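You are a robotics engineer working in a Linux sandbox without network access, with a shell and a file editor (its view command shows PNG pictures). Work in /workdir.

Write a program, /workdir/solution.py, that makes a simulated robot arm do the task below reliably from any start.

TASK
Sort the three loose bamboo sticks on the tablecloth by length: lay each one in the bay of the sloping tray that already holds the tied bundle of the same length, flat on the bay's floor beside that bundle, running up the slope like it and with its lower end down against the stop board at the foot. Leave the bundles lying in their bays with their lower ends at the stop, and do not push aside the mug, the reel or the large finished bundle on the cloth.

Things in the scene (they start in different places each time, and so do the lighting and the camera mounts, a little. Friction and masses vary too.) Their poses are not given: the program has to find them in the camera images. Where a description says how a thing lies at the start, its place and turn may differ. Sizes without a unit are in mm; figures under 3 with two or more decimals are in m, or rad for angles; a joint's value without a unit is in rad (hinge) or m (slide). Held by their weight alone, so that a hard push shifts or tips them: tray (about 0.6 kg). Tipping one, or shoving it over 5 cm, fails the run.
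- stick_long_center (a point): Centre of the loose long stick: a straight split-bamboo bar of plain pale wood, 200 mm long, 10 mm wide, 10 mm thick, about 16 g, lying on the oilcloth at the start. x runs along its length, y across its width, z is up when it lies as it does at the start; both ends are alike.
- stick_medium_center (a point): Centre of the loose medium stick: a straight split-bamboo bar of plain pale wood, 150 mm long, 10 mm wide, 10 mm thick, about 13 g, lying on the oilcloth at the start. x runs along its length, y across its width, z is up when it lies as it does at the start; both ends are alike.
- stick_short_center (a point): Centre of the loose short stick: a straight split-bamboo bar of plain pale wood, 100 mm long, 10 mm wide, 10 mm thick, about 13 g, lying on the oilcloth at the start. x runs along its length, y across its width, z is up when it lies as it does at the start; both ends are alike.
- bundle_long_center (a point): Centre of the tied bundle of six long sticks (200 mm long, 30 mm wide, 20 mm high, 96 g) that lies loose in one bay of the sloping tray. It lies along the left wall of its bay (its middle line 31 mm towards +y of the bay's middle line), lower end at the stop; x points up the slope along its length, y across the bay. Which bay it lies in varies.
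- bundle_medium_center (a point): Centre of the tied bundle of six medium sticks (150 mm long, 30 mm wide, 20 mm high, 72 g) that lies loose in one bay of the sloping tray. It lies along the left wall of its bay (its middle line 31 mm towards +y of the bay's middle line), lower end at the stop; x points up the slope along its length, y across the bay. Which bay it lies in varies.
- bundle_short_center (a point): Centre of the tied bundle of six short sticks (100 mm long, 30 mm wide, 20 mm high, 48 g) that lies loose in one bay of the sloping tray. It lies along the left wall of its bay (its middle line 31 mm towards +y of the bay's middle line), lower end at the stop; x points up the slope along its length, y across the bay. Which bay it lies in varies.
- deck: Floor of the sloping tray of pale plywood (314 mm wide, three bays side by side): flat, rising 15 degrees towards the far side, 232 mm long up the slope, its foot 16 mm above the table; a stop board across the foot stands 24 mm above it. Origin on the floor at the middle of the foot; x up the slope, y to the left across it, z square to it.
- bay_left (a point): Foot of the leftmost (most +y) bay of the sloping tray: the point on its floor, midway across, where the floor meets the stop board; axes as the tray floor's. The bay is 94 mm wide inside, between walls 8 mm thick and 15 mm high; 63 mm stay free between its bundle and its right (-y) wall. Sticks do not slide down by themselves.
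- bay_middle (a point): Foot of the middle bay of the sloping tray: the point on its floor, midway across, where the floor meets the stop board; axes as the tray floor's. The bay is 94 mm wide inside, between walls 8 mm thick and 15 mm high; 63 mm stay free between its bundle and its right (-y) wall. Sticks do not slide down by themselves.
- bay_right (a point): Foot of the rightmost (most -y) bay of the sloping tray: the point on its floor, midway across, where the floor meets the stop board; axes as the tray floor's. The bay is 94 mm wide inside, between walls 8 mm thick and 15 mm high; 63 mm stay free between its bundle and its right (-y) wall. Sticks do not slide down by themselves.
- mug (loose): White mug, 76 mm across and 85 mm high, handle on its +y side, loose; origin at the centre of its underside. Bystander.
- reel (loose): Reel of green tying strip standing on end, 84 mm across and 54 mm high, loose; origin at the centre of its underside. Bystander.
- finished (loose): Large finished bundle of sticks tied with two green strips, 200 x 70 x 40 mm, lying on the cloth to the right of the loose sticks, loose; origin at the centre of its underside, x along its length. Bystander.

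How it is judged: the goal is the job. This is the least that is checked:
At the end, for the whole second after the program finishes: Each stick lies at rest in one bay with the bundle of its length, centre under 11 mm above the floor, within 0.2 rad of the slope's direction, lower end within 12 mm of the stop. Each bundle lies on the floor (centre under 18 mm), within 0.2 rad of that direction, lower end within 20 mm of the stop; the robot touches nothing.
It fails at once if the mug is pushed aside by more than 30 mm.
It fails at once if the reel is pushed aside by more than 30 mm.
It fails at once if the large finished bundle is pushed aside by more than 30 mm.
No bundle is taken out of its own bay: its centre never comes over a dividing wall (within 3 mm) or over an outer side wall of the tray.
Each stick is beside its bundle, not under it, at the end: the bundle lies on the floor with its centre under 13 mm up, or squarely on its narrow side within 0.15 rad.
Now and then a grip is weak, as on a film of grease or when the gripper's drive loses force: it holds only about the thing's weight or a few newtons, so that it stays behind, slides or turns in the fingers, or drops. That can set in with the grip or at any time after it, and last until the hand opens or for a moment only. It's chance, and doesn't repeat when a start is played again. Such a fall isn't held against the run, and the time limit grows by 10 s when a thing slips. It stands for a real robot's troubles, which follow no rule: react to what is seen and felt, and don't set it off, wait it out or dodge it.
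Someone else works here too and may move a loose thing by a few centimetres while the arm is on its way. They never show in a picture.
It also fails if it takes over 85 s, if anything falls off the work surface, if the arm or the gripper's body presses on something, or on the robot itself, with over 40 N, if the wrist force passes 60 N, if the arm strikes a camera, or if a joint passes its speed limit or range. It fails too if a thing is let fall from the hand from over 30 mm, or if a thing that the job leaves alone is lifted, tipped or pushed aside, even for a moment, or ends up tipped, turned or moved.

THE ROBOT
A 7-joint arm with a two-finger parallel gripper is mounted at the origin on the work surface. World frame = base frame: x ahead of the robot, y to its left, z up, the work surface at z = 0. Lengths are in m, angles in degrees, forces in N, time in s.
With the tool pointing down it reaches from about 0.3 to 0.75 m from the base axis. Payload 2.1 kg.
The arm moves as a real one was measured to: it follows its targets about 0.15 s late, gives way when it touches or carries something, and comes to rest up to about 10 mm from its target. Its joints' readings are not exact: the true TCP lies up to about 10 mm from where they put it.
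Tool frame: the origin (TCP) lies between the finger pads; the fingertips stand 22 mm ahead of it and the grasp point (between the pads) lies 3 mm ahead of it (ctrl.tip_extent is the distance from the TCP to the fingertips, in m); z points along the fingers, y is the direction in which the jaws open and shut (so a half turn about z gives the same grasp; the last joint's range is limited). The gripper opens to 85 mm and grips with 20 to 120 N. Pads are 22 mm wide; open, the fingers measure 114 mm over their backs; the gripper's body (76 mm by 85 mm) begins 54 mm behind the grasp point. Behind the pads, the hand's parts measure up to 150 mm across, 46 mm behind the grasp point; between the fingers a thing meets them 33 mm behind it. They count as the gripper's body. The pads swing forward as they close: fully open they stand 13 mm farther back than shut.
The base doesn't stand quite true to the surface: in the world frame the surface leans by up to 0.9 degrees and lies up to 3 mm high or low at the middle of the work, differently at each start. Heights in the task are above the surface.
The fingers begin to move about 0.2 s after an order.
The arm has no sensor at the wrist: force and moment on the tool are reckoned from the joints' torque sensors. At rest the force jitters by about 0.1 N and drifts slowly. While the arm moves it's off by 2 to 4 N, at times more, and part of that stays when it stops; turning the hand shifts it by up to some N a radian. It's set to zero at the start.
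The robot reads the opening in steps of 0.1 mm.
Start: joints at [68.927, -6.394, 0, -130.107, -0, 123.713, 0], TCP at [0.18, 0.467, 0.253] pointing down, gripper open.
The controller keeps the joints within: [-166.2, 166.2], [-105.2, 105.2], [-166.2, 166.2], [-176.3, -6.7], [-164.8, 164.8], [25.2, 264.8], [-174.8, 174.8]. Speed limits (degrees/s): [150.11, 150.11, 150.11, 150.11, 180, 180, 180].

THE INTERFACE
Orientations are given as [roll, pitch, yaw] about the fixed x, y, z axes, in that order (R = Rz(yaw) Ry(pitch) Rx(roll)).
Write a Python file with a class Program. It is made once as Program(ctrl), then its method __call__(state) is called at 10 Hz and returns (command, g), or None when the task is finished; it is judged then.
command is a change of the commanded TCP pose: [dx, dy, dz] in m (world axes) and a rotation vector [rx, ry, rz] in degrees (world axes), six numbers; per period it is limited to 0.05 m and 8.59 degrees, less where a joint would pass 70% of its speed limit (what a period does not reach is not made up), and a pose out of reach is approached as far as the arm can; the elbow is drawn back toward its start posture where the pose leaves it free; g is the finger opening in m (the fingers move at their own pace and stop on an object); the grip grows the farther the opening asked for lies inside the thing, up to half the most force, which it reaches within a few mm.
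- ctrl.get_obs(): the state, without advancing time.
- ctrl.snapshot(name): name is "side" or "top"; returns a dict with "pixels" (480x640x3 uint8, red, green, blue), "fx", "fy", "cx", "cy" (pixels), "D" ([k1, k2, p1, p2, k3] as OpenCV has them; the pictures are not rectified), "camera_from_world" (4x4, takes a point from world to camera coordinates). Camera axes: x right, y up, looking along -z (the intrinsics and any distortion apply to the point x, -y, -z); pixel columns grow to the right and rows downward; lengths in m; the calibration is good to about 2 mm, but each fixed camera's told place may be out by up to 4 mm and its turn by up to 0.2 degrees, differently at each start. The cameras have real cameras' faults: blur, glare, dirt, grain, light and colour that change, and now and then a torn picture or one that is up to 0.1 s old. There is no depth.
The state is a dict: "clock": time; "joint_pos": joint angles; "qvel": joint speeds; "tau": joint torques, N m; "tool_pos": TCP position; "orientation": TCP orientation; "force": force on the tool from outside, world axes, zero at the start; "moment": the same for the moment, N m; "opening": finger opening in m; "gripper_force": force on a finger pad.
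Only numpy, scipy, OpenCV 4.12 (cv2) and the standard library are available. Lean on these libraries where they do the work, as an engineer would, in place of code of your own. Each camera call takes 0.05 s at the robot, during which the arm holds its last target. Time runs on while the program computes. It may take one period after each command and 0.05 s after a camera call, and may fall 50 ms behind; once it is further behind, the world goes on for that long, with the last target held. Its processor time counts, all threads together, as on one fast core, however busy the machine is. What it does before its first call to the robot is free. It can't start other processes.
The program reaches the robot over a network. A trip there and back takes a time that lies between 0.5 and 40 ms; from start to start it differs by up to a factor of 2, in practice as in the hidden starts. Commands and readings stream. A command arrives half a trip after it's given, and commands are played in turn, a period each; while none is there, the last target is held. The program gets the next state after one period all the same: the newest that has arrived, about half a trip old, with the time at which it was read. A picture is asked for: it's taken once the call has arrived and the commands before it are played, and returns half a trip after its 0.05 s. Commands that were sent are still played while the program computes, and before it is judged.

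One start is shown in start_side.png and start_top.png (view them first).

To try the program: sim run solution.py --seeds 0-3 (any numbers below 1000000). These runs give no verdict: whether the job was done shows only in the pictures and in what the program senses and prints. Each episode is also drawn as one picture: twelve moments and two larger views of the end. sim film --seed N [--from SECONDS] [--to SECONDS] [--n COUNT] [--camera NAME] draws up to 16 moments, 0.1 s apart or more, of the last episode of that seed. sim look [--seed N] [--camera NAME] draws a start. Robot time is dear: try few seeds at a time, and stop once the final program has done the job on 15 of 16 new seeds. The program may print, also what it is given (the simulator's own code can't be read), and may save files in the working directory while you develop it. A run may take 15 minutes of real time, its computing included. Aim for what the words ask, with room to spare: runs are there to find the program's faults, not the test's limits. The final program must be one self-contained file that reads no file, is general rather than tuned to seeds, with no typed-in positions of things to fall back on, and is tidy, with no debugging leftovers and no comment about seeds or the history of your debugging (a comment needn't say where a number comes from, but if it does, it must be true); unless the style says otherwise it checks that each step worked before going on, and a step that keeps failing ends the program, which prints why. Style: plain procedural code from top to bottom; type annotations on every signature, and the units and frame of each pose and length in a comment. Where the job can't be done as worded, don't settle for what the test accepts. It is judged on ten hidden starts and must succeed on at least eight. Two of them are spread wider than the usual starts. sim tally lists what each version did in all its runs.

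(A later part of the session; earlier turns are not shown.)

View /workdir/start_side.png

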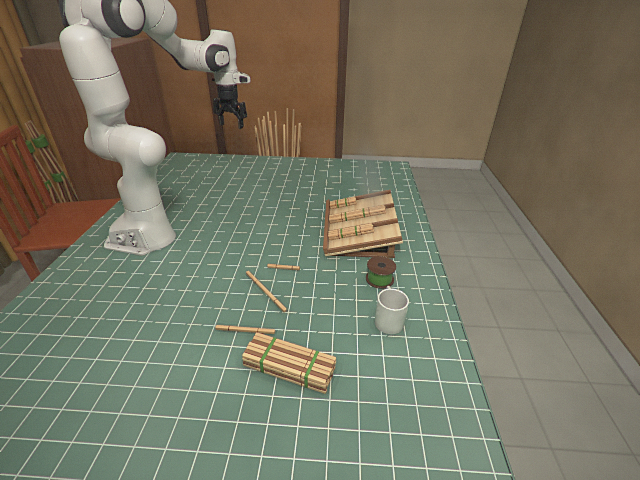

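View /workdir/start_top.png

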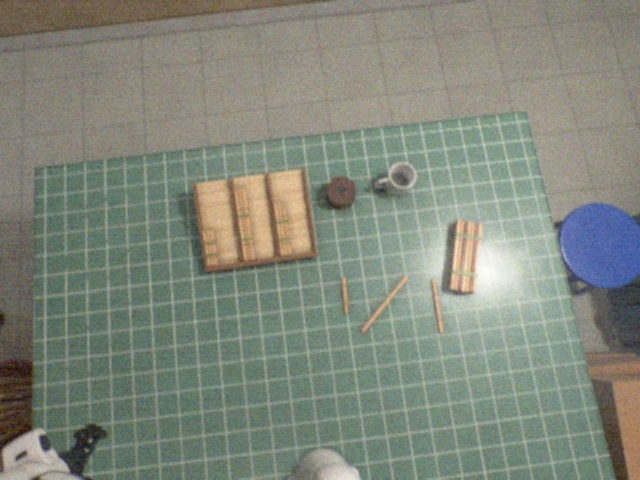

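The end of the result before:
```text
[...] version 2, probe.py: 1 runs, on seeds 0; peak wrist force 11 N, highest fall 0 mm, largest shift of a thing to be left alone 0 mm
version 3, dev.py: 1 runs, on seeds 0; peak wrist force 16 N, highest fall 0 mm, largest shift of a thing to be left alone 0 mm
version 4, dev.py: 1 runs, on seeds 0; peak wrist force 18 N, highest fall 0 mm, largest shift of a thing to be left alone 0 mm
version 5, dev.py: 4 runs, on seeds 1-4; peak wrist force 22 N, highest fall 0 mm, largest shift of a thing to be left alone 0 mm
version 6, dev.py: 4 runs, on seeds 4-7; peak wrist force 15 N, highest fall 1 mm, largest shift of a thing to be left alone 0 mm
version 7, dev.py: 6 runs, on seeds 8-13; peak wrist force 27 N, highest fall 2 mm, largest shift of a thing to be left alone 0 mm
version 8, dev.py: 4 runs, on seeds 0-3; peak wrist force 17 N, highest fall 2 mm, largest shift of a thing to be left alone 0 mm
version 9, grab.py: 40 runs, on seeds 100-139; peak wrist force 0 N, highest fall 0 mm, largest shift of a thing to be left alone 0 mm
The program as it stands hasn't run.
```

```bash
cd /workdir && sed -n 1000,1070p solution.py; cat ev.py; grep -E '^(126|109|135|116) ' hmap.txt
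cat > t11.py <<'E'
import pickle,sys
exec(open('solution.py').read());np.set_printoptions(precision=3,suppress=True,linewidth=200)
class C:
    def __init__(s,g): s.g=g;s.i=0
    def snapshot(s,n): s.i+=1; return s.g[n][s.i%3]
M=dict(l.split() for l in open('hmap.txt'));rows=[]
for seed in sys.argv[1:]:
    sc=take_scene(C(pickle.load(open(M[seed],'rb'))));bays=read_bays(sc);st=find_sticks(sc,sc,bays,{n:Job() for n in LENGTHS})
    views=[sc.top,sc.side];print(seed,st)
    for n,L in LENGTHS.items():
        for v in views:
            c=stick_candidates(v,sc.tray);f=c[np.argmax(stick_score([v],c,L))];p=fit_stick(views,lifted_copies(v,f,L),f,L)
            print('  ',n,f,p,[stick_contrast(w,p[None],L)[0] for w in views],is_seen(views,p,L),stick_ends(p,L)[:,2])
    r=[]
    for v in views:
        u,w=project(v,np.array([.5,-.15,0])).astype(int)
        for im in (v.image[...,::-1],np.dstack([v.evidence*255]*3)):
            r.append(cv2.resize(im[w-80:w+80,u-110:u+110],None,fx=2.2,fy=2.2,interpolation=cv2.INTER_CUBIC).clip(0,255).astype(np.uint8))
    rows.append(np.hstack(r))
cv2.imwrite('o.png',np.vstack(rows))
E
python3 t11.py 126 109 135
```

View /workdir/o.png

```text


def sticks_astray(scene: Scene, bays: dict[str, float], jobs: dict[str, Job], sticks: dict[str, Array],
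                  clock: float) -> list[str]:
    """The names of the sticks to move next at this time (s): any dropped on the tray, else the loose, else the mislaid."""
    astray = []
    for name, pose in sticks.items():
        lenient = jobs[name].layings > 1 or clock > LAST_TOUCH_UP
        if not is_in_place(pose, LENGTHS[name], scene.tray, bays[name], LOOSE_GAP if lenient else MAX_GAP):
            astray.append(name)
    lost = [name for name, job in jobs.items() if name not in sticks and not job.laid]
    if lost and not astray:
        raise StepFailed(f"there is no sign of the {' or the '.join(lost)} stick")
    unlaid = [name for name in astray if not jobs[name].laid]
    in_the_way = [name for name in unlaid if jobs[name].tries and touches_tray(scene.tray, sticks[name], LENGTHS[name])]
    return in_the_way or unlaid or astray


def sort_sticks(arm: Arm) -> Steps:
    """The whole job: look, move one stick, and look again, until all are in place."""
    lookout = arm.goal  # TCP (m, world)
    empty: Optional[Scene] = None
    tray: Optional[Tray] = None
    jobs = {name: Job() for name in LENGTHS}
    failures = 0
    while failures < MAX_FAILURES:
        try:
            scene = take_scene(arm.ctrl)
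            tray = scene.tray
            if empty is None:
                bays, empty = read_bays(scene), scene
            sticks = find_sticks(scene, empty, bays, jobs)
            names = sticks_astray(scene, bays, jobs, sticks, arm.state["clock"])
            if not names:
                for name in LENGTHS.keys() - sticks:
                    print(f"The {name} stick was laid by feel, but the pictures are too poor to confirm it.")
                print("Done: the three sticks are in their bays.")
                return
            name, grasp = choose_grasp(scene, bays, sticks, names)
            job = jobs[name]
            if job.tries == MAX_TRIES:
                print(f"Giving up: the {name} stick is not in place after {MAX_TRIES} tries.")
                return
            job.tries, job.laid = job.tries + 1, False
            yield from pick(arm, scene, sticks[name], LENGTHS[name], grasp, job.tries == 1)
            yield from deliver(arm, tray, bays[name], LENGTHS[name], grasp, job.tries - 1)
            job.layings, job.laid = job.layings + 1, True
        except StepFailed as failure:
            failures += 1
            print(f"At {arm.state['clock']:.1f} s, {failure}.")
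        yield from withdraw(arm, tray, lookout)
    print(f"Giving up after {failures} failed steps.")


class Program:
    """Plays sort_sticks one period at a time."""

    def __init__(self, ctrl: Any) -> None:
        state = ctrl.get_obs()
        position, turn = np.array(state["tool_pos"]), measured_turn(state)  # m, world
        self.arm = Arm(ctrl, state, position, turn, position, turn, state["opening"], [(position, turn)] * LAG_PERIODS)
        self.steps = sort_sticks(self.arm)

    def __call__(self, state: dict) -> Optional[Command]:
        self.arm.state = state
        return next(self.steps, None)
import pickle,sys
exec(open('solution.py').read())
np.set_printoptions(precision=2,suppress=True,linewidth=200)
def scenes(fn):
    log,rec=pickle.load(open(fn,'rb'))
    out=[]
    for i,r in enumerate(rec):
        if r[1]=='take_view' and r[2]=='top':
            mk=lambda r:View(np.float32(r[3][0]),r[3][1],r[3][2])
            top,side=mk(r),mk(rec[i+1]); tray=fit_tray(top)
            prev=[l for l in log if l[1]['clock']<r[0]]
            out.append((r[0],bool(prev) and 'inspect' in prev[-1][0],Scene(top,align_side(side,tray),tray)))
    return out
if __name__=='__main__':
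  rows=[]
  for fn in sys.argv[1:]:
    S=scenes(fn);e=S[0][2]
    for t,ins,sc in S[1:int(__import__('os').environ.get('N',6))]:
        r=[]
        for v,ev in ((sc.top,e.top),(sc.side,e.side)): v.evidence=wood_evidence(v) if ins else stick_evidence(v,sc.tray,ev,e.tray)
        st={} if ins else find_sticks(sc)
        for v,h in ((sc.top,75),(sc.side,50)):
            u,w=project(v,tray_to_world(sc.tray,np.array([-.1,.05,.1] if ins else [.11,0,0]))).astype(int)
            k=200/h
            for im in (v.image[...,::-1],np.dstack([v.evidence*255]*3)):
                im=cv2.resize(im[w-h:w+h,u-h:u+h],None,fx=k,fy=k,interpolation=cv2.INTER_CUBIC).clip(0,255).astype(np.uint8)
                for n,p in st.items():
                    for q in project(v,stick_ends(p,LENGTHS[n])): cv2.circle(im,tuple(np.int32((q-[u-h,w-h]+.5)*k)),2,(255,0,0),-1)
                r.append(im)
        rows.append(np.hstack(r))
  cv2.imwrite('o.png',np.vstack(rows))
Traceback (most recent call last):
  File "/workdir/t11.py", line 8, in <module>
    sc=take_scene(C(pickle.load(open(M[seed],'rb'))));bays=read_bays(sc);st=find_sticks(sc,sc,bays,{n:Job() for n in LENGTHS})
                                     ~^^^^^^
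KeyError: '126'
```

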